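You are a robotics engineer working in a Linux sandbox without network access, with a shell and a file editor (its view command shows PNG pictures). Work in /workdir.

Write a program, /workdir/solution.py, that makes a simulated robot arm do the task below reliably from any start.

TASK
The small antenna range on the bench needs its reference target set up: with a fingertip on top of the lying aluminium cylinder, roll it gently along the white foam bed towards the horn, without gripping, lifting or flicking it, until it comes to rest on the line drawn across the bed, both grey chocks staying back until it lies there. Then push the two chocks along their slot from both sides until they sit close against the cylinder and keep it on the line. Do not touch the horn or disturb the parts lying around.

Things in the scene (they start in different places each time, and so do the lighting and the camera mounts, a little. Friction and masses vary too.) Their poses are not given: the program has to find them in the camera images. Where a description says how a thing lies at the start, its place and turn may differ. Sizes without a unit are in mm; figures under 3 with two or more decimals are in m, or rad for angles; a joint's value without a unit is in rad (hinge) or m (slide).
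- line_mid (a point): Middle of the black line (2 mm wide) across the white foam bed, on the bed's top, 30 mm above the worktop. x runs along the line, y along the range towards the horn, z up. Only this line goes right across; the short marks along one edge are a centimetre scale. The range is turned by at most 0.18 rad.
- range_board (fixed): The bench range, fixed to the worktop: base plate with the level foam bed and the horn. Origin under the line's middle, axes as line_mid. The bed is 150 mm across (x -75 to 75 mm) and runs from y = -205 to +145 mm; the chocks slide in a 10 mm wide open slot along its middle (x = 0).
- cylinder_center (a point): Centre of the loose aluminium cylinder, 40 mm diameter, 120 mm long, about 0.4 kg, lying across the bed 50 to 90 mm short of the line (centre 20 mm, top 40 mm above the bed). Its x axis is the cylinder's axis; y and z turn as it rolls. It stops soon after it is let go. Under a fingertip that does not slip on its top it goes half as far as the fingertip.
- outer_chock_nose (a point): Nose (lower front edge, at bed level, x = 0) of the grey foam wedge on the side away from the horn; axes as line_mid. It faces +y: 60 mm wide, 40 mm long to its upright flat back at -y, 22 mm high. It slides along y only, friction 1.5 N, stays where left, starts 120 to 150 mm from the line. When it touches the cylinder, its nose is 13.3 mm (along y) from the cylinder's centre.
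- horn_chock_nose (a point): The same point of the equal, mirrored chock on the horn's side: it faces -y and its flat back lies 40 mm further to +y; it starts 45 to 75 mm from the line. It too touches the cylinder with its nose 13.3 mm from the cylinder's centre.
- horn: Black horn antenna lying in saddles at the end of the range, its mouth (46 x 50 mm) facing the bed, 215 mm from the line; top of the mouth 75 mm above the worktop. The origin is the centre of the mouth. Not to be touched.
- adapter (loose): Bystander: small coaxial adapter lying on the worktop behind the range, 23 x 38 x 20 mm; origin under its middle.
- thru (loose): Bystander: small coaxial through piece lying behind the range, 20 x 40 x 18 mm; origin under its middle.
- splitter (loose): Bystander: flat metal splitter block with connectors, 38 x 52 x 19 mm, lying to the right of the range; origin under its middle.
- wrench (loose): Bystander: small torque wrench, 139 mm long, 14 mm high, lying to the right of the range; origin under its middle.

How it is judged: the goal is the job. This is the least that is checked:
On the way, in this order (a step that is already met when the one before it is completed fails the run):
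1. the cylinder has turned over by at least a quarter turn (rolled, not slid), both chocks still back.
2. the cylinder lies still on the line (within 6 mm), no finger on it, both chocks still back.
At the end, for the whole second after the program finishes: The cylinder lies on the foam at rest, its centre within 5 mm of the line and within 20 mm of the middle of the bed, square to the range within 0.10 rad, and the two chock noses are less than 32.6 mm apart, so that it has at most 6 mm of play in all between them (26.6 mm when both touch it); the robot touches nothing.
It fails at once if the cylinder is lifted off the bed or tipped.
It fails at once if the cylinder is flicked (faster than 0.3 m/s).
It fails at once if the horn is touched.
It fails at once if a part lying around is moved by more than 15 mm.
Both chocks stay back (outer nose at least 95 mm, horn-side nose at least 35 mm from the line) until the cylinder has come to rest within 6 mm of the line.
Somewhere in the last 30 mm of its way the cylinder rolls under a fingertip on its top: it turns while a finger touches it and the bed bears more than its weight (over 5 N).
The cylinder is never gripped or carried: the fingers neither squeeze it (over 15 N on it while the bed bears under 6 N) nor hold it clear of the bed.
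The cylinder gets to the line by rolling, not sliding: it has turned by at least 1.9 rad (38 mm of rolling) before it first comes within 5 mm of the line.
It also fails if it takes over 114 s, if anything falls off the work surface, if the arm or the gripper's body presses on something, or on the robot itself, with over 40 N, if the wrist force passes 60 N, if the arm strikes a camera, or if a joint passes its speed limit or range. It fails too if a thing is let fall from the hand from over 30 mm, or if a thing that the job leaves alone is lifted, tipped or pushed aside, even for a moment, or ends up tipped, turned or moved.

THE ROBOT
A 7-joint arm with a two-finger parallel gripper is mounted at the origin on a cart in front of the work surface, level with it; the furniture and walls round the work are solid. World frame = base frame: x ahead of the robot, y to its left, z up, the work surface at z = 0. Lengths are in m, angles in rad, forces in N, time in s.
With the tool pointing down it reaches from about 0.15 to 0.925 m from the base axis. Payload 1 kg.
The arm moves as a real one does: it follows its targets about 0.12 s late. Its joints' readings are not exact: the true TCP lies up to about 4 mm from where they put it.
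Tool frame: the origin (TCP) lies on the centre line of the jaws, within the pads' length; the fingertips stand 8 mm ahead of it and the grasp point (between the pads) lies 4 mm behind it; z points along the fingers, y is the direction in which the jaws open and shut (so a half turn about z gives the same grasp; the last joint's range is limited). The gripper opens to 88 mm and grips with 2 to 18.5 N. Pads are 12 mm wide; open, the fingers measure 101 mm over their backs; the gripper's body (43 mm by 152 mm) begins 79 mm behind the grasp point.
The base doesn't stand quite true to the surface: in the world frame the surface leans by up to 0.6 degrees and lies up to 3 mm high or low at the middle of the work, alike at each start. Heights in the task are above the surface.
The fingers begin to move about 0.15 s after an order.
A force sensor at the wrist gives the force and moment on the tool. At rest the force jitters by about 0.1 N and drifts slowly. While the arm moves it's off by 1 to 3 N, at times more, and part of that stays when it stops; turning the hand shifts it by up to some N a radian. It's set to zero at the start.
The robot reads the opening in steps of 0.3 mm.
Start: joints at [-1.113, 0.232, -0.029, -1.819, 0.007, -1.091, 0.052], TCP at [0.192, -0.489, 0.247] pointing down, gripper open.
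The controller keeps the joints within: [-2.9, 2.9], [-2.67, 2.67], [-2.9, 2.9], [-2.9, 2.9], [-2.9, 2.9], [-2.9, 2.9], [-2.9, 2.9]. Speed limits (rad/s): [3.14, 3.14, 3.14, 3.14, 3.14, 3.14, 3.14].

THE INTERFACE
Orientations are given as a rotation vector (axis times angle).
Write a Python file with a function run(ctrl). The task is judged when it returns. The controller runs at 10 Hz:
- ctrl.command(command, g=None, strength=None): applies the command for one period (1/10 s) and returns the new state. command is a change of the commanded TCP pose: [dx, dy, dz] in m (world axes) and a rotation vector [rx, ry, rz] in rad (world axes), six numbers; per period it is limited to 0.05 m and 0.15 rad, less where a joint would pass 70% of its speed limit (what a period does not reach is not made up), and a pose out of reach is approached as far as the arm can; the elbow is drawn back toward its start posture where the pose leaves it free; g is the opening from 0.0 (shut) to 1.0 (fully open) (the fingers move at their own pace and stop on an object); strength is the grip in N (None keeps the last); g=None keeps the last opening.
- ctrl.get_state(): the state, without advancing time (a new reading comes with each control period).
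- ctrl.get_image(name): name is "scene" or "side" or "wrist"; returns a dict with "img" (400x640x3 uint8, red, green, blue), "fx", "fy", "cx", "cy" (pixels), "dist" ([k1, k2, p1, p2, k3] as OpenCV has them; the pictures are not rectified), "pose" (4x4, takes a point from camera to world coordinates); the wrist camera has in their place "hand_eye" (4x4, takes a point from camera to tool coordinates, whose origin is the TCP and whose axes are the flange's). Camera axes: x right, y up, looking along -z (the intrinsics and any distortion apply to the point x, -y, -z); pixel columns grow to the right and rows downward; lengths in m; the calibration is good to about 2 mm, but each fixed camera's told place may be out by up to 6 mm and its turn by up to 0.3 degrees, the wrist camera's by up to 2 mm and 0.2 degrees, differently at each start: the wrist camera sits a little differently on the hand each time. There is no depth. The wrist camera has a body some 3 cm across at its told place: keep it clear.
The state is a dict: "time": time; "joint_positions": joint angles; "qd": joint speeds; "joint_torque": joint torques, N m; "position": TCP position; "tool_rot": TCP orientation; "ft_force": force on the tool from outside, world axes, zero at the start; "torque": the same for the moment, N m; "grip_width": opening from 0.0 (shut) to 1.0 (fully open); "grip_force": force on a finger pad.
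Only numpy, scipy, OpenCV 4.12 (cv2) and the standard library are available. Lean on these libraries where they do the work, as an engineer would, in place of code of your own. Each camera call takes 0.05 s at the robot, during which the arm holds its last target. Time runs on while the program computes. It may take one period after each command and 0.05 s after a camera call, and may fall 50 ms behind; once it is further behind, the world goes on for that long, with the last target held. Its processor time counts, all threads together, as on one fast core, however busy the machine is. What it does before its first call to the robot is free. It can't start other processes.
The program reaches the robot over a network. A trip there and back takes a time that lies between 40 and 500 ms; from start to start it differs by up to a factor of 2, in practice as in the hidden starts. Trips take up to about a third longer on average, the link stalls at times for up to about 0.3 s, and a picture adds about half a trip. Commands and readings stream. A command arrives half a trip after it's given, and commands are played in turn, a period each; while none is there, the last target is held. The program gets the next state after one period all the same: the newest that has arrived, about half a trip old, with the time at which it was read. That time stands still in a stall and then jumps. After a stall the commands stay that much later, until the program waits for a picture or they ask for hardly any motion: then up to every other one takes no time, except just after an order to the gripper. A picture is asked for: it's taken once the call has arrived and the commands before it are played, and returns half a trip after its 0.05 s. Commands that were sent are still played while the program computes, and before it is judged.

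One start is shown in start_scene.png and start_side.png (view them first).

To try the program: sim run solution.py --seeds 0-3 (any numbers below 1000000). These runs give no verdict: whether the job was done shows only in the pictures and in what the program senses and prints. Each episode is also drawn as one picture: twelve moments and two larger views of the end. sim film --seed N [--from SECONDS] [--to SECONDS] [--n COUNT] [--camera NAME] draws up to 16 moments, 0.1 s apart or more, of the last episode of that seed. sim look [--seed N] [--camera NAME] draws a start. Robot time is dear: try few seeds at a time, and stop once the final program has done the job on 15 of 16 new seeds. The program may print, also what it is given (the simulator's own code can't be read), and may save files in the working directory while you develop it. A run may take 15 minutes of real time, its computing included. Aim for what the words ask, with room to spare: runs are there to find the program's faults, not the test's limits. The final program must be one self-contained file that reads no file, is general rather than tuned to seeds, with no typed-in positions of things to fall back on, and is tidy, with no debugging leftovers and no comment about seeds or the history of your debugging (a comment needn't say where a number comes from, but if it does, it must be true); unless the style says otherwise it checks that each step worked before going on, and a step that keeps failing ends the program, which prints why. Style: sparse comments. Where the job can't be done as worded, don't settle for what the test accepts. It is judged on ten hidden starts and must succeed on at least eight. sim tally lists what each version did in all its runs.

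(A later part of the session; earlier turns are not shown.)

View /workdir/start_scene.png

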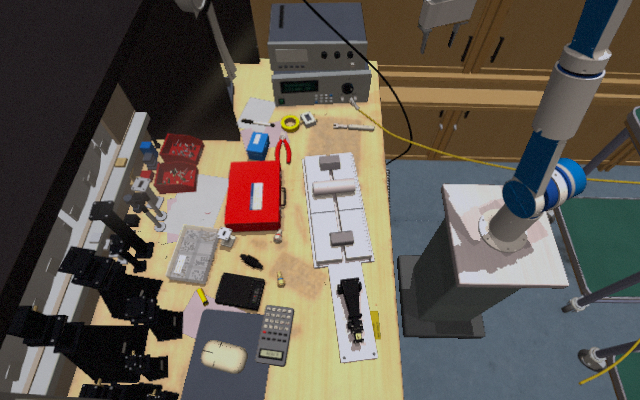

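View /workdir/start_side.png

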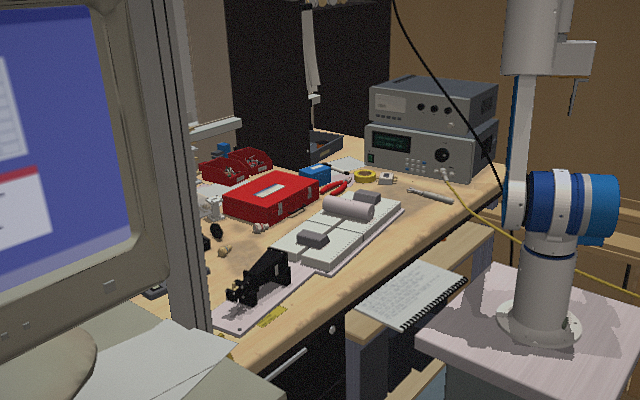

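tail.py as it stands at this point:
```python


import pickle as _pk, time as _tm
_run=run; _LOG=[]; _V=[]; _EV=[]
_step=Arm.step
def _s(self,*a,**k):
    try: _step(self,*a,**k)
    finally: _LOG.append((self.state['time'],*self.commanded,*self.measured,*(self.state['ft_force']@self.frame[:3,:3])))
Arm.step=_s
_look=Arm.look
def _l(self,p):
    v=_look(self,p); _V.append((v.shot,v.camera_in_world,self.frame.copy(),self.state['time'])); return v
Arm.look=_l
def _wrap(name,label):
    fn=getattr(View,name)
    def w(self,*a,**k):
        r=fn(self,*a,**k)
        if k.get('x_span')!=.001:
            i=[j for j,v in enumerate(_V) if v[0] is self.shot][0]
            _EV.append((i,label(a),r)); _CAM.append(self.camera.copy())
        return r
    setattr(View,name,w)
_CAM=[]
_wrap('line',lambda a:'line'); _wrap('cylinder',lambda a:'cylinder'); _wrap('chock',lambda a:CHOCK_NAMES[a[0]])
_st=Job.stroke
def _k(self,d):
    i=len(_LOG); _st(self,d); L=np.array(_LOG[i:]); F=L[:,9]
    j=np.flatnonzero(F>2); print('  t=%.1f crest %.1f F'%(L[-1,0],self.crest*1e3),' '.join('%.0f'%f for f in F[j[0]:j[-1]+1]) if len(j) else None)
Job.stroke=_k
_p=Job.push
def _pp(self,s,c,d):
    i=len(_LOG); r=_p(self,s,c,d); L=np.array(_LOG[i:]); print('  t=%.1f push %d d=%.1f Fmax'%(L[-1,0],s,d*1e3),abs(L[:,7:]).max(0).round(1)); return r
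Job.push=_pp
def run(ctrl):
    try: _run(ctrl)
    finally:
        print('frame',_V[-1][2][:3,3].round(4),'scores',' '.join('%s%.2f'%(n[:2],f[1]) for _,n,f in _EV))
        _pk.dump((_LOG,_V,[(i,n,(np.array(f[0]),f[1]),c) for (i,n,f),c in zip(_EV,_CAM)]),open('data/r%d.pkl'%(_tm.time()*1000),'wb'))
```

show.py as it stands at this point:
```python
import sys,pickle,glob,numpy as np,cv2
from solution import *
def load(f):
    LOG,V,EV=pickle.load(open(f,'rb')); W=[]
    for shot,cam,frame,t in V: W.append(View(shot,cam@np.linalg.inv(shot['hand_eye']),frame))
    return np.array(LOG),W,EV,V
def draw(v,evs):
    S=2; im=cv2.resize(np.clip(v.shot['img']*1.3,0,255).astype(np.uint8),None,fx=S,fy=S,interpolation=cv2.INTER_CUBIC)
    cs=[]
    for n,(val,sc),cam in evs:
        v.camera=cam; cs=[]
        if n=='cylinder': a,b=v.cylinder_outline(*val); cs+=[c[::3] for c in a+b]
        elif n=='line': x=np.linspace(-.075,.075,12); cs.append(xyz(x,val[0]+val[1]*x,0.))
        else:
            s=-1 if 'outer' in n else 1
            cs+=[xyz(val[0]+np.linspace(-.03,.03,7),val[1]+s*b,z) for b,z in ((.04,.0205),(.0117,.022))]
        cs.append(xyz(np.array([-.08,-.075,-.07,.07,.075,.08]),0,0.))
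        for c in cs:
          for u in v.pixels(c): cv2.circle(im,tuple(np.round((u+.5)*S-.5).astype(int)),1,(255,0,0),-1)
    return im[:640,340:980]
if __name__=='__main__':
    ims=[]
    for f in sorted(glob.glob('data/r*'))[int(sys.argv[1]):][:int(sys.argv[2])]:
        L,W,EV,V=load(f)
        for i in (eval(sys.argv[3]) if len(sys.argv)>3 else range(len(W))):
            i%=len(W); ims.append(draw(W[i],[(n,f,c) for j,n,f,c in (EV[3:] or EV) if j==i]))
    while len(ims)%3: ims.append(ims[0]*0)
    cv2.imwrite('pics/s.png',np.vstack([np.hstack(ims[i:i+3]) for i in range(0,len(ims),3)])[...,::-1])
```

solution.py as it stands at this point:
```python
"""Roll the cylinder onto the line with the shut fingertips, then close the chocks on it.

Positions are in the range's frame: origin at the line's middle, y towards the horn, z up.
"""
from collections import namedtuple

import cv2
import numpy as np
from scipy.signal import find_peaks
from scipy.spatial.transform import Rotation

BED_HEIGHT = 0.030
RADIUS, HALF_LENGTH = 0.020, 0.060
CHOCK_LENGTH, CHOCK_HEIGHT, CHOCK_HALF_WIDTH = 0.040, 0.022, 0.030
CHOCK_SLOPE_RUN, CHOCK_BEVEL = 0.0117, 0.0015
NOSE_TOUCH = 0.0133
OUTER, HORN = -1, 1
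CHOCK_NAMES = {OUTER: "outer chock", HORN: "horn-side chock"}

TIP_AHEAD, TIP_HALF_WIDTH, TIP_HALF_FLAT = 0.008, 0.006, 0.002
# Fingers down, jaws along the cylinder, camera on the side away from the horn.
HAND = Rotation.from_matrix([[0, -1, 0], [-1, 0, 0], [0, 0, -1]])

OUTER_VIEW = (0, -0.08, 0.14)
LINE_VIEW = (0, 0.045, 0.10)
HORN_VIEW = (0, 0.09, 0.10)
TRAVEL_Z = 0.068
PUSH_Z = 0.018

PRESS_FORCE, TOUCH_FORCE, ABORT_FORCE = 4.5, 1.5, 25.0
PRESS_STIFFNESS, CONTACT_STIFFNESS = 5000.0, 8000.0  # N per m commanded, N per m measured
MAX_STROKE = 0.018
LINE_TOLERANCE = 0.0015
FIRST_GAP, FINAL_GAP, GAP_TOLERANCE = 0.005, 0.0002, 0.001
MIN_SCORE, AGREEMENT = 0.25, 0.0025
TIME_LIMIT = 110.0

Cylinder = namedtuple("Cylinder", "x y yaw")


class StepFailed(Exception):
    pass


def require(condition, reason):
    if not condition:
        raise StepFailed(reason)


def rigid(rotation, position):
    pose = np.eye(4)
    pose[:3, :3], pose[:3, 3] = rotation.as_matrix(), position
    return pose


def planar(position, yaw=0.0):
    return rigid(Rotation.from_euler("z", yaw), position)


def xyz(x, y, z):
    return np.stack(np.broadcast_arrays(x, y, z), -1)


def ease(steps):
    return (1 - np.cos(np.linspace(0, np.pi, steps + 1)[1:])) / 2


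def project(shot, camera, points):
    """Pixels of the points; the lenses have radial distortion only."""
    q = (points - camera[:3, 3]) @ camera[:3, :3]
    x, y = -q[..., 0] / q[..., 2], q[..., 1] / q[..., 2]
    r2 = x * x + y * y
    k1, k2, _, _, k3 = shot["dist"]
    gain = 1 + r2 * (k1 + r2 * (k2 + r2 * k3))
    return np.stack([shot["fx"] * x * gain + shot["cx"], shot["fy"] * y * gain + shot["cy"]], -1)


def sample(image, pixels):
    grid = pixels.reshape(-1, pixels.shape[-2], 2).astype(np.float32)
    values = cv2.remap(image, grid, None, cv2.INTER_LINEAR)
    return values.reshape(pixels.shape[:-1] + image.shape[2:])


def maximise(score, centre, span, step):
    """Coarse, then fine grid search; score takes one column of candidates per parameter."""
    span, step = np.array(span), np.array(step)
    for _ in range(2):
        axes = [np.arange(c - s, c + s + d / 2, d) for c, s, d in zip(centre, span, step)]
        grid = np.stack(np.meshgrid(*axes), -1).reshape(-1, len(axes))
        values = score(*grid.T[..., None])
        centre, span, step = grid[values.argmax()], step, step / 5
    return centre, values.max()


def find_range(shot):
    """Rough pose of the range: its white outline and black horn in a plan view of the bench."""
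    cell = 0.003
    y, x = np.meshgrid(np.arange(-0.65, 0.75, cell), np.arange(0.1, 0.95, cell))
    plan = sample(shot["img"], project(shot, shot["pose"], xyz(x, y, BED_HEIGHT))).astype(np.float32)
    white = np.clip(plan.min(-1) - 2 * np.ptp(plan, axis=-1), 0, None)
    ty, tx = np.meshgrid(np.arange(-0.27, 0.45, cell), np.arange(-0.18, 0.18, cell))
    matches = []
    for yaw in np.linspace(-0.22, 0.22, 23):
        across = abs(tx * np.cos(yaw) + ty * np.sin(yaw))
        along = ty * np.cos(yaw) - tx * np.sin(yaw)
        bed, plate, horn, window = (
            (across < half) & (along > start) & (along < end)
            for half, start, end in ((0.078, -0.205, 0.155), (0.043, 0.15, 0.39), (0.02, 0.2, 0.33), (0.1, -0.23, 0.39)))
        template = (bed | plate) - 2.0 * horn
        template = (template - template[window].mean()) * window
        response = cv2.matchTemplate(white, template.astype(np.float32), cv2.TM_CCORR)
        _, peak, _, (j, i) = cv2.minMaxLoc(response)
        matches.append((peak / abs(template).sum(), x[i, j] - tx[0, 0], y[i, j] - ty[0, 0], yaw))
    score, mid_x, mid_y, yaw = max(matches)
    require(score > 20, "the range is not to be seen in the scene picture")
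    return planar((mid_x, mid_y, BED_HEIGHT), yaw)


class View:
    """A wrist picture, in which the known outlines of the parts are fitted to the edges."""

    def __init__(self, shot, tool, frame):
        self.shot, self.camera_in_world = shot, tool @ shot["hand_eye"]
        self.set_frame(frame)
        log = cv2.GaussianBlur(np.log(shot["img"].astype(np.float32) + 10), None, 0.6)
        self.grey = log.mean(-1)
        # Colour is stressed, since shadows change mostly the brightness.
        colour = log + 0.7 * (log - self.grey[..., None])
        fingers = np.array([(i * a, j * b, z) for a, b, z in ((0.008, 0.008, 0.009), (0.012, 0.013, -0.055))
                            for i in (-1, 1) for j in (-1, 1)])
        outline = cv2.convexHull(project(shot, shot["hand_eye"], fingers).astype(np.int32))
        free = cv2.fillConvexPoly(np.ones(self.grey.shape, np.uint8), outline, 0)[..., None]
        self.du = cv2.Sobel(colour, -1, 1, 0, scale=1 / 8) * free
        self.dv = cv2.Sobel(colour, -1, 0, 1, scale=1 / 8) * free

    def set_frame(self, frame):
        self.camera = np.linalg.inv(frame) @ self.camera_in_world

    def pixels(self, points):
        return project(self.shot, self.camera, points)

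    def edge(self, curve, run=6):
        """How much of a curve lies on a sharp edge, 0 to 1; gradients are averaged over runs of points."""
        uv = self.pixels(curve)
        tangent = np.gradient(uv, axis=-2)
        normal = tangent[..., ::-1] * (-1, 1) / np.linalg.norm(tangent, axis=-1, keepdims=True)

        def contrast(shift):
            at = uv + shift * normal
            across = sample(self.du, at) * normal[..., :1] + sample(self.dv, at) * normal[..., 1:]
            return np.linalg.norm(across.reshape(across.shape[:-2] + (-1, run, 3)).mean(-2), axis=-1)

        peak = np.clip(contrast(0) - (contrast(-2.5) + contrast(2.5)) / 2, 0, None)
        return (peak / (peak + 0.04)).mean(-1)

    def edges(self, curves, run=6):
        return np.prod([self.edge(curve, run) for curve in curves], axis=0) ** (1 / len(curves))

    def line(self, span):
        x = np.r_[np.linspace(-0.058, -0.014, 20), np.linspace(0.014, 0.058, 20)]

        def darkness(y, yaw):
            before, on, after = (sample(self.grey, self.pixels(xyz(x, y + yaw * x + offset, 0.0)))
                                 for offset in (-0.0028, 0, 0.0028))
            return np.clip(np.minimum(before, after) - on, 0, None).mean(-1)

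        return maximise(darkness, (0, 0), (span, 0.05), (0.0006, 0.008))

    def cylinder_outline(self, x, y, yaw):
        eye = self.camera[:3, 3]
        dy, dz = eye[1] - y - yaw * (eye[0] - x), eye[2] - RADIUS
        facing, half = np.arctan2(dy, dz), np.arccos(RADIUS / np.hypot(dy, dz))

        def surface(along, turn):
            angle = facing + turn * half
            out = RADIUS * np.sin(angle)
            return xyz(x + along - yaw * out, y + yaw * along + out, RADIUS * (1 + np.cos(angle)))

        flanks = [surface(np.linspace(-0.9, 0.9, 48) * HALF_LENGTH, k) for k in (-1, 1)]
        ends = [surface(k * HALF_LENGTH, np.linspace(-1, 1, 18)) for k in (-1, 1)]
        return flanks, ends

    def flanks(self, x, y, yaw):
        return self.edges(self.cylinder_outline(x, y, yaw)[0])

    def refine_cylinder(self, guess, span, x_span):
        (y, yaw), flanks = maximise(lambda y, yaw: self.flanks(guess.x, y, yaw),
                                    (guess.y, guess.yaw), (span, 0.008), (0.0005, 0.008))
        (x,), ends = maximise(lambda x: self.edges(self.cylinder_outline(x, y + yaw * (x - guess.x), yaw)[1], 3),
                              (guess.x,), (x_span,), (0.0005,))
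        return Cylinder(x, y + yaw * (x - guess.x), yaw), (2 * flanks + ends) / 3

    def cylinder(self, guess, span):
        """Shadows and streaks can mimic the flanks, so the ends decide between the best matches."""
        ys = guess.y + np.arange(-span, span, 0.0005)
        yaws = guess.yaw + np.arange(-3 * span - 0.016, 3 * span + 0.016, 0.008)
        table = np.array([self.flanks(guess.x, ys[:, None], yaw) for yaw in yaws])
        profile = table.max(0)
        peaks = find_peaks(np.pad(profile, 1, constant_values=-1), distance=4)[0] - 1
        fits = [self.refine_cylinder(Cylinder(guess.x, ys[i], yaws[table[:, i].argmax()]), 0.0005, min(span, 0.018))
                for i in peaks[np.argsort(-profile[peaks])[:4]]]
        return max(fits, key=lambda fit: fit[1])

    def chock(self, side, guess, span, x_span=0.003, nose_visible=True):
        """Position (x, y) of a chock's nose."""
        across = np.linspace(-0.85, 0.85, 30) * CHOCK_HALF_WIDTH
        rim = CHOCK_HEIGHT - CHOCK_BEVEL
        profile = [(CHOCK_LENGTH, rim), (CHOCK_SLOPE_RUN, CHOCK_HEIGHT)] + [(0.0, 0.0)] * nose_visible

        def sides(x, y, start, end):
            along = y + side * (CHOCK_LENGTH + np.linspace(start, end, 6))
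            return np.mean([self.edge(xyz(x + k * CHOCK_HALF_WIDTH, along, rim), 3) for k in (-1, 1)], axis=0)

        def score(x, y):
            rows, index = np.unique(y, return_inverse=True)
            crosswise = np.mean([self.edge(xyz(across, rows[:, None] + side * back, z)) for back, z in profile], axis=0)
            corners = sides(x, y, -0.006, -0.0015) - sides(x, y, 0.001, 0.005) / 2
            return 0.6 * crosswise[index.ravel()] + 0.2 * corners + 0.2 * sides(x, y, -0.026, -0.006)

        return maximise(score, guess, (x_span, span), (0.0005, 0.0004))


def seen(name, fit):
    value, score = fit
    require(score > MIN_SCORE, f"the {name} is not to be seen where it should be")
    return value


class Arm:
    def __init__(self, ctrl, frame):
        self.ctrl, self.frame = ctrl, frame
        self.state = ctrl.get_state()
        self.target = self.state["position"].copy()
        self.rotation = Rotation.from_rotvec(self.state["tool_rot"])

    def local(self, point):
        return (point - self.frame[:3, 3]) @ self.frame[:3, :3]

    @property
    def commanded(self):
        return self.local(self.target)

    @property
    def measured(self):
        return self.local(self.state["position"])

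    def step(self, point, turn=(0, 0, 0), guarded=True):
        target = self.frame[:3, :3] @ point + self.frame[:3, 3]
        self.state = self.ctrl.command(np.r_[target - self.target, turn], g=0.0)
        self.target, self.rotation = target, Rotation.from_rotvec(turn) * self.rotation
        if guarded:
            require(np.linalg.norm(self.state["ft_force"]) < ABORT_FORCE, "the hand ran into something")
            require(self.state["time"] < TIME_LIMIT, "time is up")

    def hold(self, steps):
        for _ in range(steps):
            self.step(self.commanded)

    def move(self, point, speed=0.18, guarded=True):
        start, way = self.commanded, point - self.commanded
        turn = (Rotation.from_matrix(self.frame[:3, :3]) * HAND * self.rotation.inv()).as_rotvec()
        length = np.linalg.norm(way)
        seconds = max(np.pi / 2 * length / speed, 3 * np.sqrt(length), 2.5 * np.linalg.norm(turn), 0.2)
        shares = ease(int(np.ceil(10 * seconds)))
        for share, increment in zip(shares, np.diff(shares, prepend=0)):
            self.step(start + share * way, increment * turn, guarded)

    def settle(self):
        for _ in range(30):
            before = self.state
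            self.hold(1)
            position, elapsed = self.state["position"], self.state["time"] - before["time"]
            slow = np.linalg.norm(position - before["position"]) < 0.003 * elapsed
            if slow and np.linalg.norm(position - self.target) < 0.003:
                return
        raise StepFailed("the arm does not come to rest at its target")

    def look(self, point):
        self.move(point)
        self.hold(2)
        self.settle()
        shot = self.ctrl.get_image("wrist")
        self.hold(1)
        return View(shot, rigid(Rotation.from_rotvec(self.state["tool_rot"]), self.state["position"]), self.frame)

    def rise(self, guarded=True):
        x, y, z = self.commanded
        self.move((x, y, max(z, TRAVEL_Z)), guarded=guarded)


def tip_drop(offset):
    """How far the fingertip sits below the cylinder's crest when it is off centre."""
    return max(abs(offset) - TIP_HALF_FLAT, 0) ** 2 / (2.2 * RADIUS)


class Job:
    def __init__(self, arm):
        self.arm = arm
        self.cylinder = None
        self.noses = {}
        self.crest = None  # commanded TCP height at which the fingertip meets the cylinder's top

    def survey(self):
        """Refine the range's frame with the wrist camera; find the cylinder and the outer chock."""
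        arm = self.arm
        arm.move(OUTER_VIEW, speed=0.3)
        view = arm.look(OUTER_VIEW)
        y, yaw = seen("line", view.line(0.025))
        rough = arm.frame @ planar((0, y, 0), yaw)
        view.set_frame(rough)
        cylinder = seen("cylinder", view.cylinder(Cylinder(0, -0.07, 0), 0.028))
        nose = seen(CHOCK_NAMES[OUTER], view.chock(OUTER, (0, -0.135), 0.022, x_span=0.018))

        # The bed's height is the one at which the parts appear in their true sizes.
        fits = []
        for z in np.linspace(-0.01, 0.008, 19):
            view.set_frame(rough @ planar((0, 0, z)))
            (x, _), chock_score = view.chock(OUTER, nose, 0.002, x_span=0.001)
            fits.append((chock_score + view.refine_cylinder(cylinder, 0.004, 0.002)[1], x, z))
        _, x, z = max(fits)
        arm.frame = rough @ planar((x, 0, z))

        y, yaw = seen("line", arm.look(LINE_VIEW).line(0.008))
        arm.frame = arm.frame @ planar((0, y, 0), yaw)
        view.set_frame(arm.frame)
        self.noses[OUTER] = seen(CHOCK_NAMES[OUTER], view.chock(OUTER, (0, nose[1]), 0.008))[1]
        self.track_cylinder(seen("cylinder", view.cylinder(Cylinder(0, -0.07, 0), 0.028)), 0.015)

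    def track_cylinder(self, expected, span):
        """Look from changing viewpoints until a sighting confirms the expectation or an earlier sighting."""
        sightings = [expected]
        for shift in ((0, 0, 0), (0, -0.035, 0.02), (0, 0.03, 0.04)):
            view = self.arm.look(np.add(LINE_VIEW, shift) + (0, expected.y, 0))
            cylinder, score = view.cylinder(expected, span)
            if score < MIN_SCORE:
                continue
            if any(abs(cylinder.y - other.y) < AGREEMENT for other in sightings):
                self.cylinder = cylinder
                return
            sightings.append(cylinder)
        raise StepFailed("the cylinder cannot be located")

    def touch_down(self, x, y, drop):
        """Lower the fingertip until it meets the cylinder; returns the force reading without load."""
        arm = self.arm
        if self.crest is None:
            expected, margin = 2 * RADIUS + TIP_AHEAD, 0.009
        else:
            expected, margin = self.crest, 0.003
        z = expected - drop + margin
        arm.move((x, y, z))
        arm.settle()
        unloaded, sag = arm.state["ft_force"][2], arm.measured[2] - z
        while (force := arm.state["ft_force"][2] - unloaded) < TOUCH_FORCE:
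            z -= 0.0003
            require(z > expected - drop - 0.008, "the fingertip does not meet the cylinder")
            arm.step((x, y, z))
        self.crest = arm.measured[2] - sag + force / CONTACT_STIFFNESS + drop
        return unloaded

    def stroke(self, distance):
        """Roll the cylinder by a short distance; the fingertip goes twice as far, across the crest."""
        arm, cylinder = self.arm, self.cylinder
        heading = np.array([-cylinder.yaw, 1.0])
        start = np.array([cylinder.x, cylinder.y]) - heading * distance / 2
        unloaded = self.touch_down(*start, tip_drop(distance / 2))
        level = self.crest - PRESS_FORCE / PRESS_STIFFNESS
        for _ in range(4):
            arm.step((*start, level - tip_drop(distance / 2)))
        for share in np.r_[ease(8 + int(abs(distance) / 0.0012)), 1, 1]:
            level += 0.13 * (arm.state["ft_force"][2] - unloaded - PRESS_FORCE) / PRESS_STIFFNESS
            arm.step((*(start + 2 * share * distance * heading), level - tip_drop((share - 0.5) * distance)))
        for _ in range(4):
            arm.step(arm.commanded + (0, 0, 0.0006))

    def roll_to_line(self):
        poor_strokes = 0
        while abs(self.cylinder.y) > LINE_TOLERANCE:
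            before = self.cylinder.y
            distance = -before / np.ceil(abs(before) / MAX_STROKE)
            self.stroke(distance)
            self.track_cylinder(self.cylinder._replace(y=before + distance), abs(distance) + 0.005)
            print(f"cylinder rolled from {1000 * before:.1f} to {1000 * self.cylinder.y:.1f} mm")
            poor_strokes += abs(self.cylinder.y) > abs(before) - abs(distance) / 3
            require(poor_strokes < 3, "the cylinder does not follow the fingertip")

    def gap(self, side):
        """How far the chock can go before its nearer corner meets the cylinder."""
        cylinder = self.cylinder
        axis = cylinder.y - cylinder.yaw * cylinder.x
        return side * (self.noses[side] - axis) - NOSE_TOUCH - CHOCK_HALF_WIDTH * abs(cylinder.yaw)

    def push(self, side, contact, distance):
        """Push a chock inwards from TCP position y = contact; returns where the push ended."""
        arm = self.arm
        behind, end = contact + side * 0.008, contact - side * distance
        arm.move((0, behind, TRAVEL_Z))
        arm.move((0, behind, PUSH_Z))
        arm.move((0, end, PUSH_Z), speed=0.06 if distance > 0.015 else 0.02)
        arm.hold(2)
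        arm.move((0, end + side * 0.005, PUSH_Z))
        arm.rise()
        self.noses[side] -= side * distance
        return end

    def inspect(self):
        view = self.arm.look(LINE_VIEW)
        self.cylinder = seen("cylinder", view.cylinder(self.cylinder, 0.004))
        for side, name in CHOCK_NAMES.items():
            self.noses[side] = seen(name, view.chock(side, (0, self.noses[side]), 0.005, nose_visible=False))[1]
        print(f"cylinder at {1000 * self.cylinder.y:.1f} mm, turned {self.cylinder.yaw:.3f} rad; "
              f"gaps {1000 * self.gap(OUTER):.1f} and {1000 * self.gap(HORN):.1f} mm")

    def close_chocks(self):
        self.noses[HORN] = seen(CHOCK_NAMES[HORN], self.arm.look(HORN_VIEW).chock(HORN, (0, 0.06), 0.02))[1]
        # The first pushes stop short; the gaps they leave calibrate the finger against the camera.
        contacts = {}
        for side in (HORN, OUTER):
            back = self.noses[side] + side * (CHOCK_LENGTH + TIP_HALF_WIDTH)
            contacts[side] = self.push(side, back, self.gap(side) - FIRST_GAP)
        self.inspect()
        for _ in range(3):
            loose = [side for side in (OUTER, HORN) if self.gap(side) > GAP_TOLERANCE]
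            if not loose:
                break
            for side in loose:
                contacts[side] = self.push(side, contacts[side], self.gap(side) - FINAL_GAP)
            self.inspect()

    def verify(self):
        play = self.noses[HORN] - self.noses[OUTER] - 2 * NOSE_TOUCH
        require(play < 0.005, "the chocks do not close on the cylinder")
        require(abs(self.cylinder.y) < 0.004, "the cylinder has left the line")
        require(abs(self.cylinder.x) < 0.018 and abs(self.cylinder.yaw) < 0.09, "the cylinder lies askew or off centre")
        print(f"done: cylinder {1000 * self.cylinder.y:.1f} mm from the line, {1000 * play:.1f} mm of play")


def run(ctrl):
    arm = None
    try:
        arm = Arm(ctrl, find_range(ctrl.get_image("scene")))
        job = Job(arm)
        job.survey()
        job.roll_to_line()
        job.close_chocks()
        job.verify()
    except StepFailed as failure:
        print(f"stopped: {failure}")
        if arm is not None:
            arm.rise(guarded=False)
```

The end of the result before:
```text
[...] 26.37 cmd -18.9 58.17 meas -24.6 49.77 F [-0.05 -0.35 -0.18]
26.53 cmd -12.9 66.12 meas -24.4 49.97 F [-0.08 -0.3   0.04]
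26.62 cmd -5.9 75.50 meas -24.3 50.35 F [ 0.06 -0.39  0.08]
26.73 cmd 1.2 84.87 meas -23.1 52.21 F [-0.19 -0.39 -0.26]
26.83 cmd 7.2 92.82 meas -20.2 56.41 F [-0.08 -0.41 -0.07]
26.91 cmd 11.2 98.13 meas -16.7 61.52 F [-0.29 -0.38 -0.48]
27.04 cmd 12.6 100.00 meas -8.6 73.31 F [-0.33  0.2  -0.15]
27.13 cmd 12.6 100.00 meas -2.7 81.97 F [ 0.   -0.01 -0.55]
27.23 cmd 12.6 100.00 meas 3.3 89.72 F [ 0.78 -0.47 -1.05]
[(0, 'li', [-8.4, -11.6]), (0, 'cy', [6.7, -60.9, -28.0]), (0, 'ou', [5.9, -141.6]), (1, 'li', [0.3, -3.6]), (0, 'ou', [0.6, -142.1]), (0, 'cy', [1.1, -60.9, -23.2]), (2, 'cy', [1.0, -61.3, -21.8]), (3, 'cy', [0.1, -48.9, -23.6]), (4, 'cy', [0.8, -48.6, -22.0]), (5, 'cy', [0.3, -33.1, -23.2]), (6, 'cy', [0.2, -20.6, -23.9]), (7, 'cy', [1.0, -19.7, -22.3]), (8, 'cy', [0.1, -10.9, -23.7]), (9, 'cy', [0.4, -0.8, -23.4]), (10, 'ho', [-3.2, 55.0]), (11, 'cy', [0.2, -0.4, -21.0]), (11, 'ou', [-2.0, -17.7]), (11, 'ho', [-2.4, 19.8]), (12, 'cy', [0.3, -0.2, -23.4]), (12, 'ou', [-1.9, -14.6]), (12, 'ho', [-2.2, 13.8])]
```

```bash
cd /workdir; python3 show.py -2 1 "[3,4,5,7,8,9,10,11,14]"
```

View /workdir/pics/s.png

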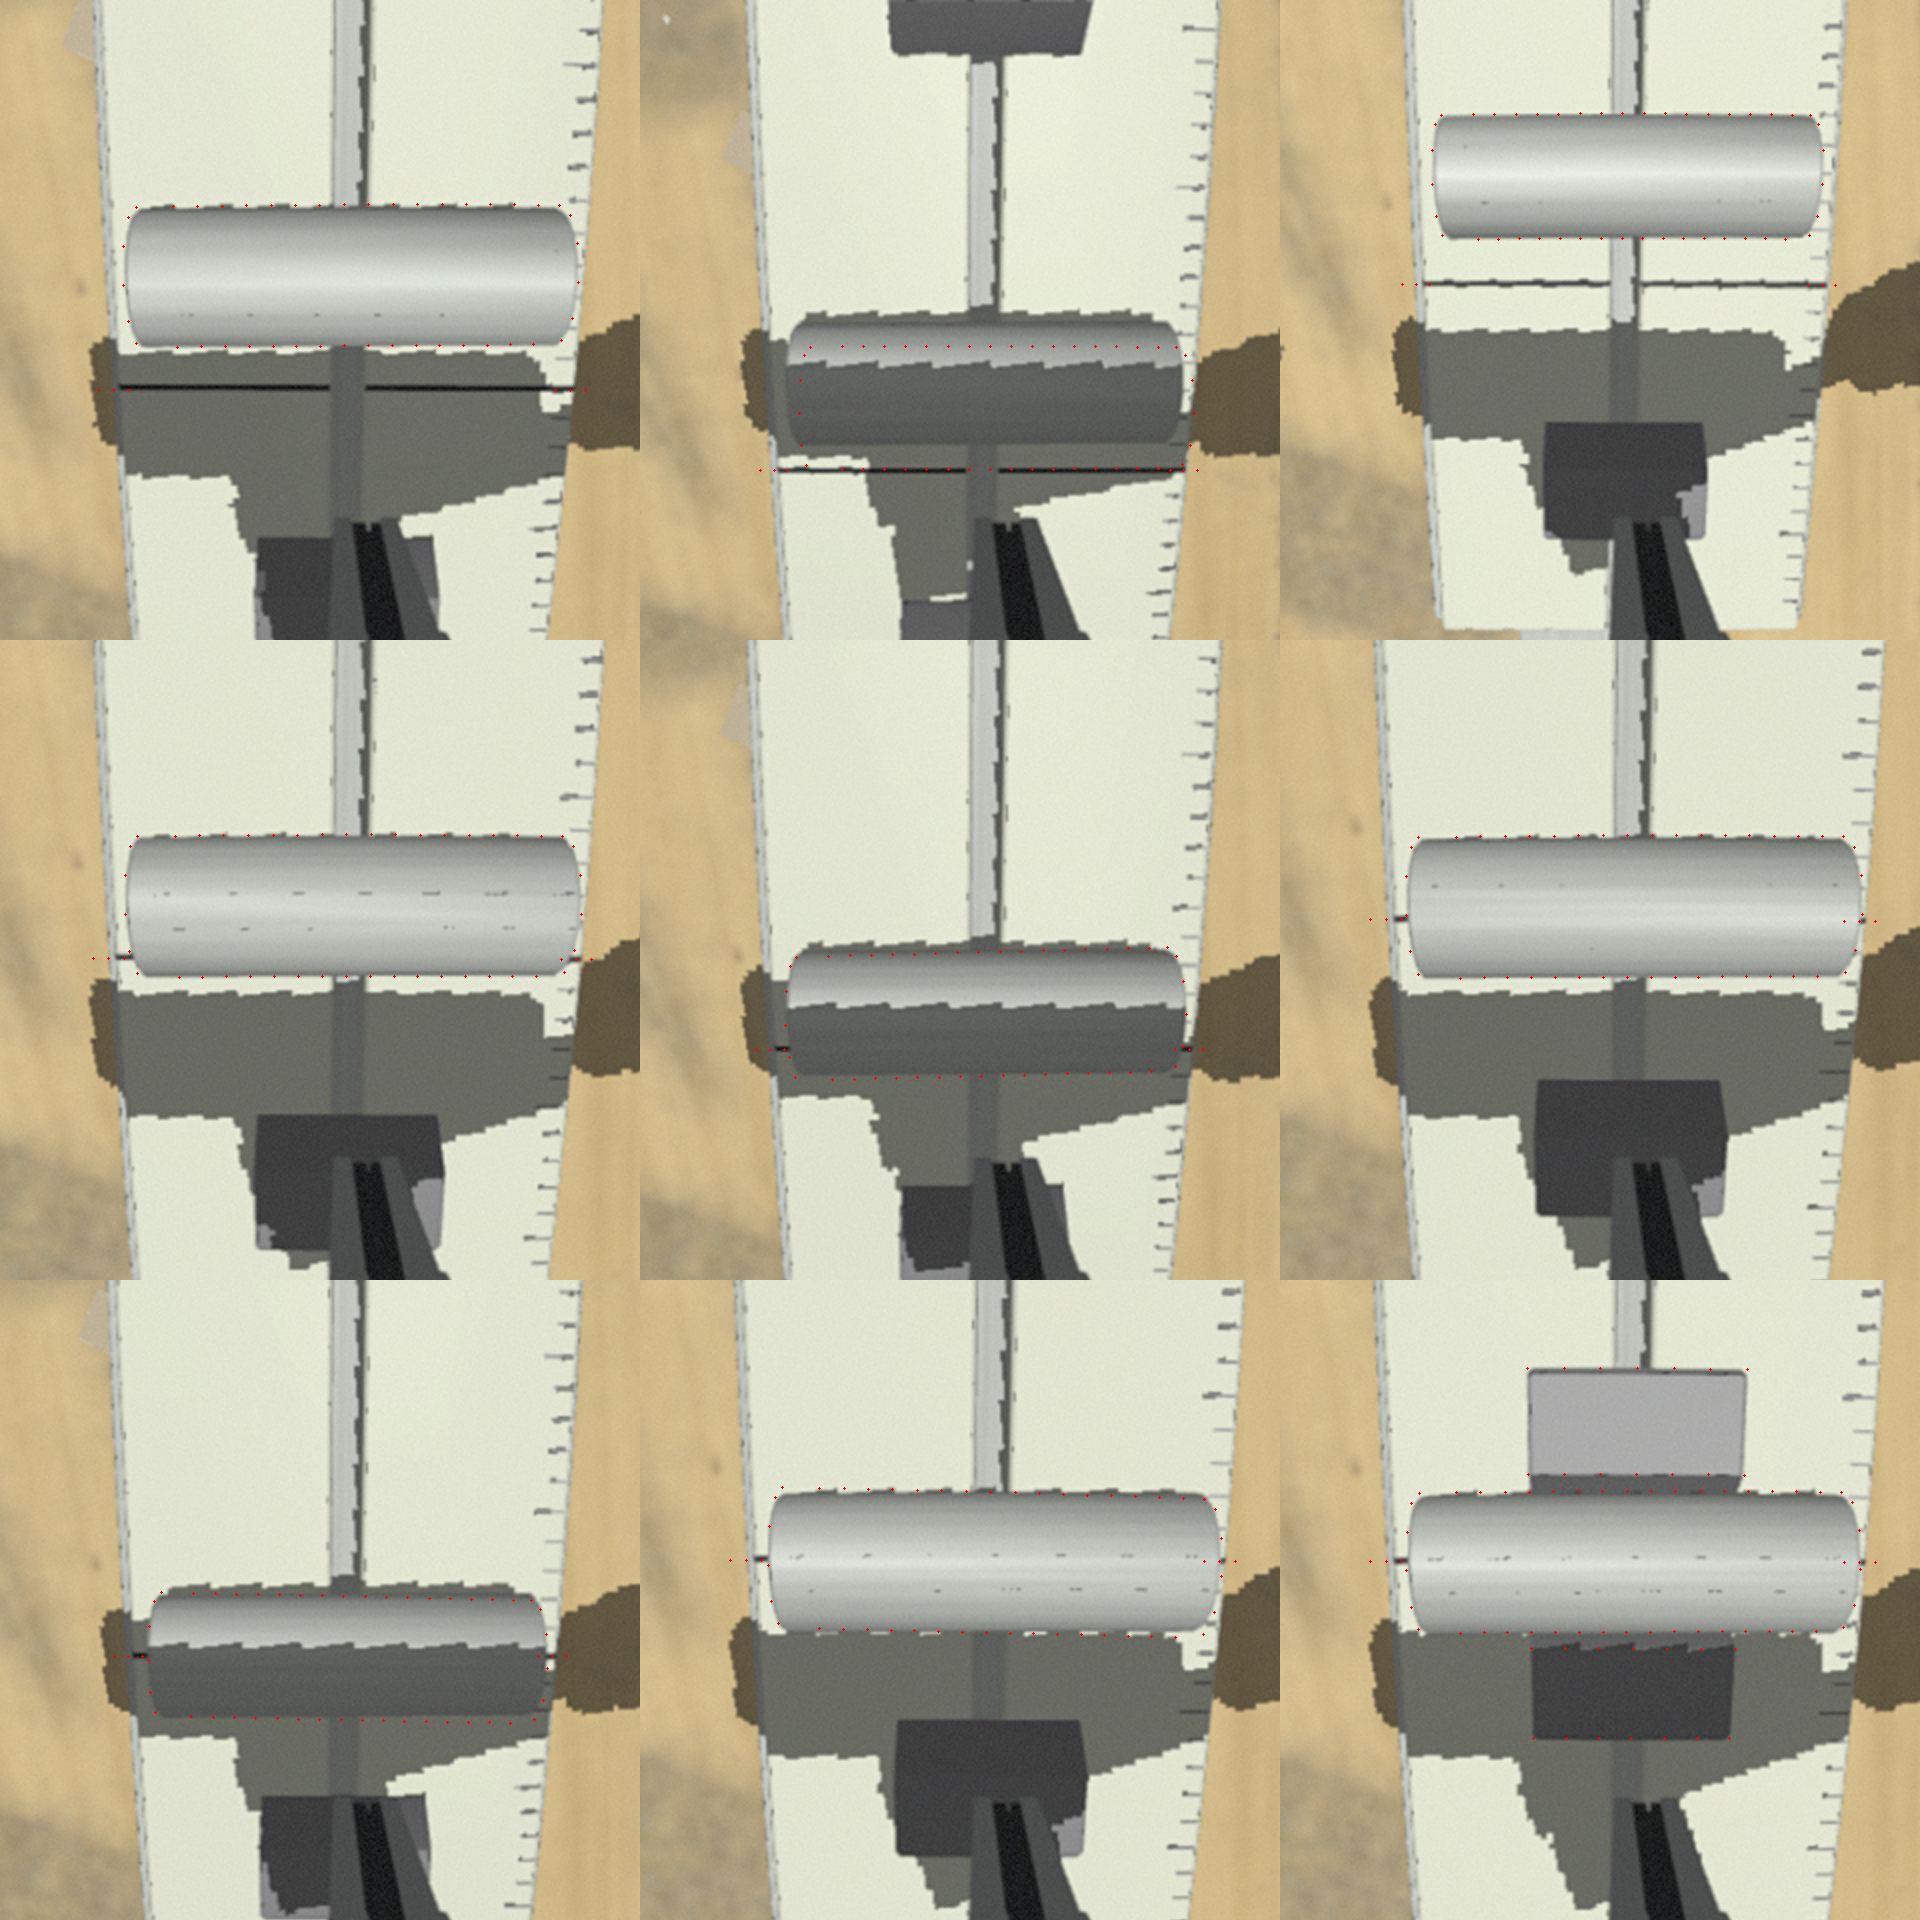

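```bash
cd /workdir; python3 - <<'E'
s=open('solution.py').read()
def rep(a,b,new):
    global s
    i=s.index(a); j=s.index(b,i); s=s[:i]+new+s[j:]
def sub(a,b):
    global s
    assert a in s,a
    s=s.replace(a,b)
sub("TIP_AHEAD, TIP_HALF_WIDTH, TIP_HALF_FLAT = 0.008, 0.006, 0.002","TIP_AHEAD, TIP_HALF_WIDTH = 0.008, 0.006")
sub("TRAVEL_Z = 0.068\n","VIEW_SHIFTS = ((0, 0, 0), (0, 0.02, 0.05), (0, -0.035, 0.02))\nCREST_Z = 2 * RADIUS + TIP_AHEAD\nTRAVEL_Z = 0.068\n")
rep("PRESS_FORCE, TOUCH","MAX_STROKE",'''TOUCH_FORCE, ABORT_FORCE = 1.5, 25.0
PRESS_DEPTH, PRESS_BAND = 0.0007, (3.5, 8.0)
PRESS_STIFFNESS, CONTACT_STIFFNESS = 5000.0, 12000.0  # N per m commanded, N per m measured
''')
sub("MIN_SCORE, AGREEMENT = 0.25","MIN_SCORE, AGREEMENT = 0.22")
rep("    def refine_cylinder","    def chock(",'''    def cylinder(self, guess, span, yaw_span=0.008):
        """Shadows and streaks can mimic the flanks, so the ends decide between the best matches."""
        def flanks(y, yaw):
            return self.edges(self.cylinder_outline(guess.x, y, yaw)[0])

        def refine(start):
            (y, yaw), flank_score = maximise(flanks, start, (0.0005, 0.008), (0.0005, 0.008))
            (dx,), end_score = maximise(
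                lambda dx: self.edges(self.cylinder_outline(guess.x + dx, y + yaw * dx, yaw)[1], 3),
                (0,), (min(span, 0.018),), (0.0005,))
            return Cylinder(guess.x + dx, y + yaw * dx, yaw), (2 * flank_score + end_score) / 3

        ys = guess.y + np.arange(-span, span, 0.0005)
        yaws = guess.yaw + np.arange(-yaw_span, yaw_span + 0.004, 0.008)
        table = np.array([flanks(ys[:, None], yaw) for yaw in yaws])
        profile = table.max(0)
        peaks = find_peaks(np.pad(profile, 1, constant_values=-1), distance=4)[0] - 1
        best = peaks[np.argsort(-profile[peaks])[:4]]
        return max((refine((ys[i], yaws[table[:, i].argmax()])) for i in best), key=lambda fit: fit[1])

''')
rep("    def flanks(self","    def cylinder(self","")
rep("def seen(","class Arm","")
sub("    def rise(",'''    def views(self, point):
        """Pictures from the point and then from others near it, where the hand's shadow falls differently."""
        return (self.look(np.add(point, shift)) for shift in VIEW_SHIFTS)

    def rise(''')
sub("TIP_HALF_FLAT, 0) ** 2 / (2.2 * RADIUS)","TIP_HALF_WIDTH, 0) ** 2 / (2 * RADIUS)")
rep("class Job:","    def roll_to_line",'''class Job:
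    def __init__(self, arm):
        self.arm = arm
        self.cylinder = None
        self.noses = {}
        self.height_known = False

    def sight(self, point, what, fit):
        """Values from the first view in which every one of fit(view)'s (value, score) pairs is convincing."""
        for view in self.arm.views(point):
            values, scores = zip(*fit(view))
            if min(scores) > MIN_SCORE:
                return values
        raise StepFailed(f"cannot make out {what}")

    def survey(self):
        """Refine the range's frame with the wrist camera; find the cylinder and the outer chock."""
        arm = self.arm

        def outer_half(view):
            (y, yaw), line_score = view.line(0.025)
            frame = arm.frame @ planar((0, y, 0), yaw)
            view.set_frame(frame)
            (x, nose), chock_score = view.chock(OUTER, (0, -0.135), 0.022, x_span=0.018)
            frame = frame @ planar((x, 0, 0))
            view.set_frame(frame)
            return (frame, line_score), (nose, chock_score), view.cylinder(Cylinder(0, -0.07, 0), 0.028, 0.096)

        arm.move(OUTER_VIEW, speed=0.3)
        arm.frame, nose, cylinder = self.sight(OUTER_VIEW, "the line, the outer chock and the cylinder", outer_half)
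        (y, yaw), = self.sight(LINE_VIEW, "the line", lambda view: [view.line(0.008)])
        arm.frame = arm.frame @ planar((0, y, 0), yaw)
        self.noses[OUTER] = nose - y
        self.track_cylinder(Cylinder(cylinder.x, cylinder.y - y, cylinder.yaw - yaw), 0.015, 0.032)

    def track_cylinder(self, expected, span, yaw_span=0.008):
        """Look until a sighting confirms the expectation or an earlier sighting."""
        sightings = [(expected, 0.0)]
        for view in self.arm.views(np.add(LINE_VIEW, (0, expected.y, 0))):
            cylinder, score = view.cylinder(expected, span, yaw_span)
            if score < MIN_SCORE:
                continue
            sightings.append((cylinder, score))
            agreeing = [other for other in sightings if abs(other[0].y - cylinder.y) < AGREEMENT]
            if len(agreeing) > 1:
                self.cylinder = max(agreeing, key=lambda sighting: sighting[1])[0]
                return
        raise StepFailed("cannot locate the cylinder")

    def touch_down(self, x, y, drop):
        """Lower the fingertip onto the cylinder and set the frame's height by it; returns the unloaded force."""
        arm = self.arm
        expected = CREST_Z - drop
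        z = expected + (0.002 if self.height_known else 0.007)
        arm.move((x, y, z))
        arm.settle()
        unloaded, sag = arm.state["ft_force"][2], arm.measured[2] - z
        while (force := arm.state["ft_force"][2] - unloaded) < TOUCH_FORCE:
            # The force arrives late, so creep where contact is due.
            z -= 0.0001 if self.height_known and z < expected else 0.00025
            require(z > expected - 0.008, "the fingertip does not meet the cylinder")
            arm.step((x, y, z))
        contact = arm.measured[2] - sag + force / CONTACT_STIFFNESS
        arm.frame = arm.frame @ planar((0, 0, contact - expected))
        self.height_known = True
        return unloaded

    def stroke(self, distance):
        """Roll the cylinder by a short distance; the fingertip goes twice as far, across the crest."""
        arm, cylinder = self.arm, self.cylinder
        heading = np.array([-cylinder.yaw, 1.0])
        start = np.array([cylinder.x, cylinder.y]) - heading * distance / 2
        unloaded = self.touch_down(*start, tip_drop(distance / 2))
        level = CREST_Z - PRESS_DEPTH
        for _ in range(3):
            arm.step((*start, level - tip_drop(distance / 2)))
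        for share in np.r_[ease(8 + int(abs(distance) / 0.001)), 1, 1, 1]:
            force = arm.state["ft_force"][2] - unloaded
            level += 0.12 * (force - np.clip(force, *PRESS_BAND)) / PRESS_STIFFNESS
            arm.step((*(start + 2 * share * distance * heading), level - tip_drop((share - 0.5) * distance)))
        for _ in range(4):
            arm.step(arm.commanded + (0, 0, 0.0008))

''')
rep("    def inspect","        print(f\"cylinder at",'''    def inspect(self):
        def parts(view):
            chocks = [view.chock(side, (0, self.noses[side]), 0.005, nose_visible=False) for side in (OUTER, HORN)]
            return view.cylinder(self.cylinder, 0.004), *chocks

        self.cylinder, outer, horn = self.sight(LINE_VIEW, "the cylinder between the chocks", parts)
        self.noses = {OUTER: outer[1], HORN: horn[1]}
''')
rep("        self.noses[HORN] = seen","        # The first",'''        horn, = self.sight(HORN_VIEW, "the horn-side chock", lambda view: [view.chock(HORN, (0, 0.06), 0.02)])
        self.noses[HORN] = horn[1]
''')
rep("CHOCK_NAMES =","\nTIP_AHEAD","")
sub("x_span=0.003","x_span=0.004")
open('solution.py','w').write(s)
t=open('tail.py').read()
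t=t.replace("CHOCK_NAMES[a[0]]","'outer' if a[0]<0 else 'horn'").replace("self.crest*1e3","self.arm.frame[2,3]*1e3")
t=t.replace("i=len(_LOG); _st(self,d); L=np.array(_LOG[i:]); F=L[:,9]","i=len(_LOG); _st(self,d); _S.append(i)\nJob.stroke=_k\n_S=[]\n_tc=Job.track_cylinder\ndef _t(self,*a):\n    _tc(self,*a)\n    if not _S: return\n    L=np.array(_LOG[_S[-1]:]); F=L[:,9]").replace("else None)\nJob.stroke=_k","else None)\nJob.track_cylinder=_t")
open('tail.py','w').write(t)
t=open('show.py').read().replace("(EV[3:] or EV)","EV");open('show.py','w').write(t)
E
mv data/r* old/; cat solution.py tail.py > dev.py; sim run dev.py --seeds 0,2,3,5
```

```text
seed 0: ran (66.25 s, 0.06 s of it while the program computed)
  peaks (forces smoothed over 0.04 s; joint_speed as a share of its limit): {'wrist_N': 12.71, 'joint_speed': 0.29}
  printed:
      t=16.9 crest 29.9 F 3 4 5 6 6 6 6 6 6 8 9 11 11 10 10 10 10 9 9 9 8 8 8 7 6 6 6 6 5 5 5 5 5
    cylinder rolled from -61.5 to -47.0 mm
      t=24.8 crest 29.8 F 3 3 4 5 5 6 6 6 7 8 10 11 11 12 12 12 11 11 11 10 9 9 9 8 8 7 7 7 7 7 7 5
    cylinder rolled from -47.0 to -31.3 mm
      t=32.5 crest 29.8 F 2 3 4 5 6 6 6 6 6 7 7 7 11 11 11 12 12 12 12 12 11 10 10 10 9 8 8 7 7 6 6 6 4
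    cylinder rolled from -31.3 to -14.8 mm
      t=40.1 crest 29.9 F 2 3 4 5 6 6 6 6 6 7 8 9 11 11 12 12 11 11 11 11 10 9 8 8 7 6 6 6 6 6 6 6 3
    cylinder rolled from -14.8 to -0.8 mm
      t=45.3 push 1 d=30.3 Fmax [1.9 1.8 1.5]
      t=52.9 push -1 d=116.5 Fmax [1.3 2.1 1.5]
    cylinder at -0.4 mm, turned -0.008 rad; gaps 4.2 and 6.0 mm
      t=59.0 push -1 d=4.0 Fmax [1.3 1.8 1.6]
      t=63.3 push 1 d=5.8 Fmax [1.3 1.9 0.8]
    cylinder at -0.3 mm, turned -0.009 rad; gaps 0.1 and -0.3 mm
    done: cylinder -0.3 mm from the line, 0.4 mm of play
    frame [ 0.4483 -0.0737  0.0299] scores li0.51 ou0.66 cy0.52 li0.91 cy0.57 cy0.57 cy0.58 cy0.54 cy0.53 ho0.77 ou0.60 ho0.70 cy0.62 ou0.60 ho0.71 cy0.64
seed 2: ran (71.05 s, 0.06 s of it while the program computed)
  peaks (forces smoothed over 0.04 s; joint_speed as a share of its limit): {'wrist_N': 13.23, 'joint_speed': 0.31}
  printed:
      t=18.8 crest 29.9 F 3 4 6 7 7 7 7 7 7 7 8 8 10 10 11 12 12 12 12 12 12 12 9 8 8 6 5 4 3 3 3 2
    cylinder rolled from -61.5 to -46.3 mm
      t=27.0 crest 29.9 F 3 3 4 5 6 6 6 6 6 6 7 8 9 11 11 12 13 13 13 13 12 11 10 8 7 6 5 3 2
    cylinder rolled from -46.3 to -30.7 mm
      t=35.2 crest 29.9 F 3 3 4 5 6 6 6 6 6 6 6 6 7 8 9 10 11 12 11 11 10 9 8 8 7 7 5 5 4 4 4 3 2
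    cylinder rolled from -30.7 to -14.5 mm
      t=43.2 crest 30.0 F 2 4 5 6 6 6 6 6 6 6 7 7 8 9 9 8 8 8 8 8 8 8 8 7 6 6 6 5 5 5 5 5 5 4 2
    cylinder rolled from -14.5 to -0.2 mm
      t=49.0 push 1 d=36.1 Fmax [0.9 1.7 1.9]
      t=56.8 push -1 d=122.5 Fmax [2.1 2.3 2.1]
    cylinder at -0.2 mm, turned -0.027 rad; gaps 2.9 and 6.5 mm
      t=63.3 push -1 d=2.7 Fmax [1.3 1.8 1.5]
      t=67.6 push 1 d=6.3 Fmax [1.  1.8 2. ]
    cylinder at -0.1 mm, turned -0.025 rad; gaps 0.2 and -0.1 mm
    done: cylinder -0.1 mm from the line, 1.6 mm of play
    frame [ 0.4709 -0.014   0.03  ] scores li0.47 ou0.83 cy0.79 li1.01 cy0.69 cy0.73 cy0.74 cy0.70 cy0.75 ho0.89 ou0.85 ho0.88 cy0.74 ou0.84 ho0.89 cy0.75
seed 3: ran (68.83 s, 0.06 s of it while the program computed)
  peaks (forces smoothed over 0.04 s; joint_speed as a share of its limit): {'wrist_N': 10.96, 'joint_speed': 0.31}
  printed:
      t=18.7 crest 29.9 F 2 3 5 6 7 7 6 6 6 7 7 9 9 9 10 10 11 10 10 8 7 7 7 6 6 6 6 6 5 5 5 5 5 5 5 4 3
    cylinder rolled from -53.3 to -36.4 mm
      t=26.2 crest 30.0 F 2 3 4 6 6 6 6 6 6 6 7 8 9 9 9 9 9 9 9 9 9 9 8 8 8 8 8 8 8 7 5 3
    cylinder rolled from -36.4 to -24.6 mm
      t=34.0 crest 30.0 F 2 4 4 5 6 6 6 6 6 6 7 8 8 8 9 9 9 10 9 10 9 8 8 8 8 7 7 7 7 7 5 3
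    cylinder rolled from -24.6 to -12.5 mm
      t=41.7 crest 30.0 F 2 3 3 4 4 6 6 6 6 6 6 7 7 8 9 10 10 10 10 10 9 9 9 9 9 8 8 7 7 8 6 4 3
    cylinder rolled from -12.5 to -0.1 mm
      t=47.2 push 1 d=34.2 Fmax [1.  2.  1.7]
      t=55.0 push -1 d=123.1 Fmax [2.1 2.2 2.1]
    cylinder at 0.5 mm, turned 0.005 rad; gaps 5.2 and 4.6 mm
      t=61.4 push -1 d=5.0 Fmax [1.  1.8 1.2]
      t=65.6 push 1 d=4.4 Fmax [0.9 1.6 1.6]
    cylinder at 0.2 mm, turned 0.005 rad; gaps -0.2 and 0.6 mm
    done: cylinder 0.2 mm from the line, 0.7 mm of play
    frame [0.4545 0.0385 0.03  ] scores li0.44 ou0.87 cy0.71 li0.86 cy0.70 cy0.67 cy0.74 cy0.69 cy0.70 ho0.82 ou0.84 ho0.72 cy0.67 ou0.84 ho0.70 cy0.54
seed 5: ran (74.33 s, 0.07 s of it while the program computed)
  peaks (forces smoothed over 0.04 s; joint_speed as a share of its limit): {'wrist_N': 15.98, 'joint_speed': 0.29}
  printed:
      t=17.9 crest 29.6 F 3 4 5 5 6 5 5 6 6 7 9 10 12 11 12 12 12 11 11 10 10 9 9 8 8 8 7 7 7 8 7 5
    cylinder rolled from -73.9 to -59.4 mm
      t=25.5 crest 29.5 F 2 3 4 4 5 6 5 6 6 6 7 9 11 13 13 12 13 12 12 11 11 11 10 10 9 9 9 8 8 8 8 7 4
    cylinder rolled from -59.4 to -44.0 mm
      t=33.0 crest 29.7 F 2 3 4 5 5 5 5 6 6 7 9 10 12 13 13 12 12 12 11 11 10 10 9 9 9 8 8 8 7 7 7 3
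    cylinder rolled from -44.0 to -29.2 mm
      t=40.5 crest 29.8 F 3 3 4 5 5 5 6 6 6 7 8 10 11 13 14 14 14 14 13 12 11 11 10 10 9 8 8 7 7 7 7 4
    cylinder rolled from -29.2 to -14.8 mm
      t=48.0 crest 29.8 F 2 3 4 5 5 5 5 6 6 7 8 10 11 13 15 16 15 15 13 13 12 11 9 9 8 7 7 6 6 6 6 4
    cylinder rolled from -14.8 to -0.4 mm
      t=53.6 push 1 d=45.4 Fmax [1.1 1.9 1.9]
      t=60.7 push -1 d=103.4 Fmax [1.6 2.2 1.8]
    cylinder at -1.1 mm, turned 0.029 rad; gaps 5.1 and 4.1 mm
      t=67.2 push -1 d=4.9 Fmax [0.9 1.8 1.5]
      t=71.4 push 1 d=3.9 Fmax [0.9 2.  1.4]
    cylinder at -0.6 mm, turned 0.026 rad; gaps 0.7 and 0.0 mm
    done: cylinder -0.6 mm from the line, 2.2 mm of play
    frame [0.4825 0.0259 0.0298] scores li0.50 ou0.88 cy0.76 li0.98 cy0.74 cy0.79 cy0.79 cy0.78 cy0.76 cy0.80 ho0.88 ou0.86 ho0.88 cy0.59 ou0.86 ho0.85 cy0.58
seed 0 drawn, picture: /workdir/pics/film_23_0.png
seed 2 drawn, picture: /workdir/pics/film_23_2.png
seed 3 drawn, picture: /workdir/pics/film_23_3.png
seed 5 drawn, picture: /workdir/pics/film_23_5.png
4 run
```

```bash
cd /workdir; cat > t7.py <<'E'
from show import *
np.set_printoptions(linewidth=200,suppress=True,precision=1)
for f in sorted(glob.glob('data/r*')):
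    L,W,EV,V=load(f); print(f)
    T=[v[3] for v in V]
    for a,b in zip(T,T[1:]):
        S=L[(L[:,0]>a)&(L[:,0]<=b)]
        if S[:,9].max()<5: continue
        low=np.flatnonzero(S[:,3]<.0495); i0,i1=low[0],low[-1]
        y0=S[i0,2]; y1=S[i1,2]; D=y1-y0
        idx=np.arange(len(S)); seg=slice(i0,i1+1)
        lag=np.argmax(S[i0:,5]>y0+D/2)-np.argmax(S[i0:,2]>y0+D/2)
        rows=np.arange(np.flatnonzero(abs(S[:,2]-y0)<2e-5)[-1],i1+1)
        s=(S[rows,2]-y0-D/2)/2; need=S[rows,3]+(S[rows+lag,9]-5.5)/5000-.048
        g=np.array([-7,-6,-5,-4,-2,0,2,4,6,7])*1e-3
        print('lag',lag,'half %.1f'%(D/4*1e3),'start %.1f'%(need[0]*1e3),np.interp(g,s,need)*1e3)
E
python3 t7.py
```

```text
data/r1799222923954.pkl
lag 4 half 7.7 start -0.7 [ 0.1  0.3  0.3  0.2  0.2  0.2  0.2  0.  -0.2 -0.2]
lag 4 half 7.8 start -0.7 [-0.1  0.4  0.5  0.6  0.6  0.6  0.5  0.6  0.4  0.3]
lag 6 half 7.8 start -0.5 [0.4 0.5 0.6 0.7 0.6 0.6 0.5 0.5 0.5 0.4]
lag 4 half 7.4 start -0.6 [-0.4  0.2  0.5  0.5  0.5  0.5  0.5  0.4  0.1  0.1]
data/r1799222925116.pkl
lag 6 half 8.9 start -0.6 [ 0.2  0.3  0.3  0.3 -0.2 -0.2 -0.2 -0.2 -0.3 -0.4]
lag 5 half 6.1 start -0.7 [-0.7 -0.6 -0.3 -0.   0.1  0.1  0.1  0.1  0.   0.1]
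lag 5 half 6.2 start -0.6 [-0.6 -0.6 -0.2 -0.2  0.1  0.1  0.1 -0.  -0.   0.1]
lag 6 half 6.3 start -0.6 [-0.6 -0.4 -0.2  0.1  0.1  0.2  0.1  0.1 -0.   0.1]
data/r1799222931887.pkl
lag 6 half 7.7 start -0.4 [ 0.1  0.4  0.6  0.7  0.7  0.7  0.3  0.1 -0.2 -0.4]
lag 6 half 7.7 start -0.7 [-0.2  0.3  0.5  0.7  0.8  0.8  0.5  0.2 -0.2 -0.5]
lag 7 half 7.7 start -0.7 [-0.4 -0.1  0.3  0.5  0.4  0.1 -0.1 -0.3 -0.4 -0.6]
lag 5 half 7.2 start -0.6 [-0.5 -0.2 -0.  -0.1 -0.3 -0.1 -0.2 -0.4 -0.6 -0.7]
data/r1799222933248.pkl
lag 5 half 7.4 start -0.7 [-0.3  0.3  0.5  0.6  0.6  0.6  0.4  0.5  0.4  0.4]
lag 4 half 7.4 start -0.7 [-0.6  0.1  0.7  0.7  0.8  0.9  0.8  0.9  0.8  0.9]
lag 4 half 7.3 start -0.8 [-0.6 -0.   0.4  0.8  0.7  0.7  0.7  0.8  0.7  0.6]
lag 4 half 7.3 start -0.7 [-0.6 -0.1  0.4  0.7  1.   1.1  1.   1.1  1.   0.9]
lag 4 half 7.4 start -0.8 [-0.5 -0.1  0.4  0.8  1.3  1.2  1.1  1.1  0.9  0.8]
```

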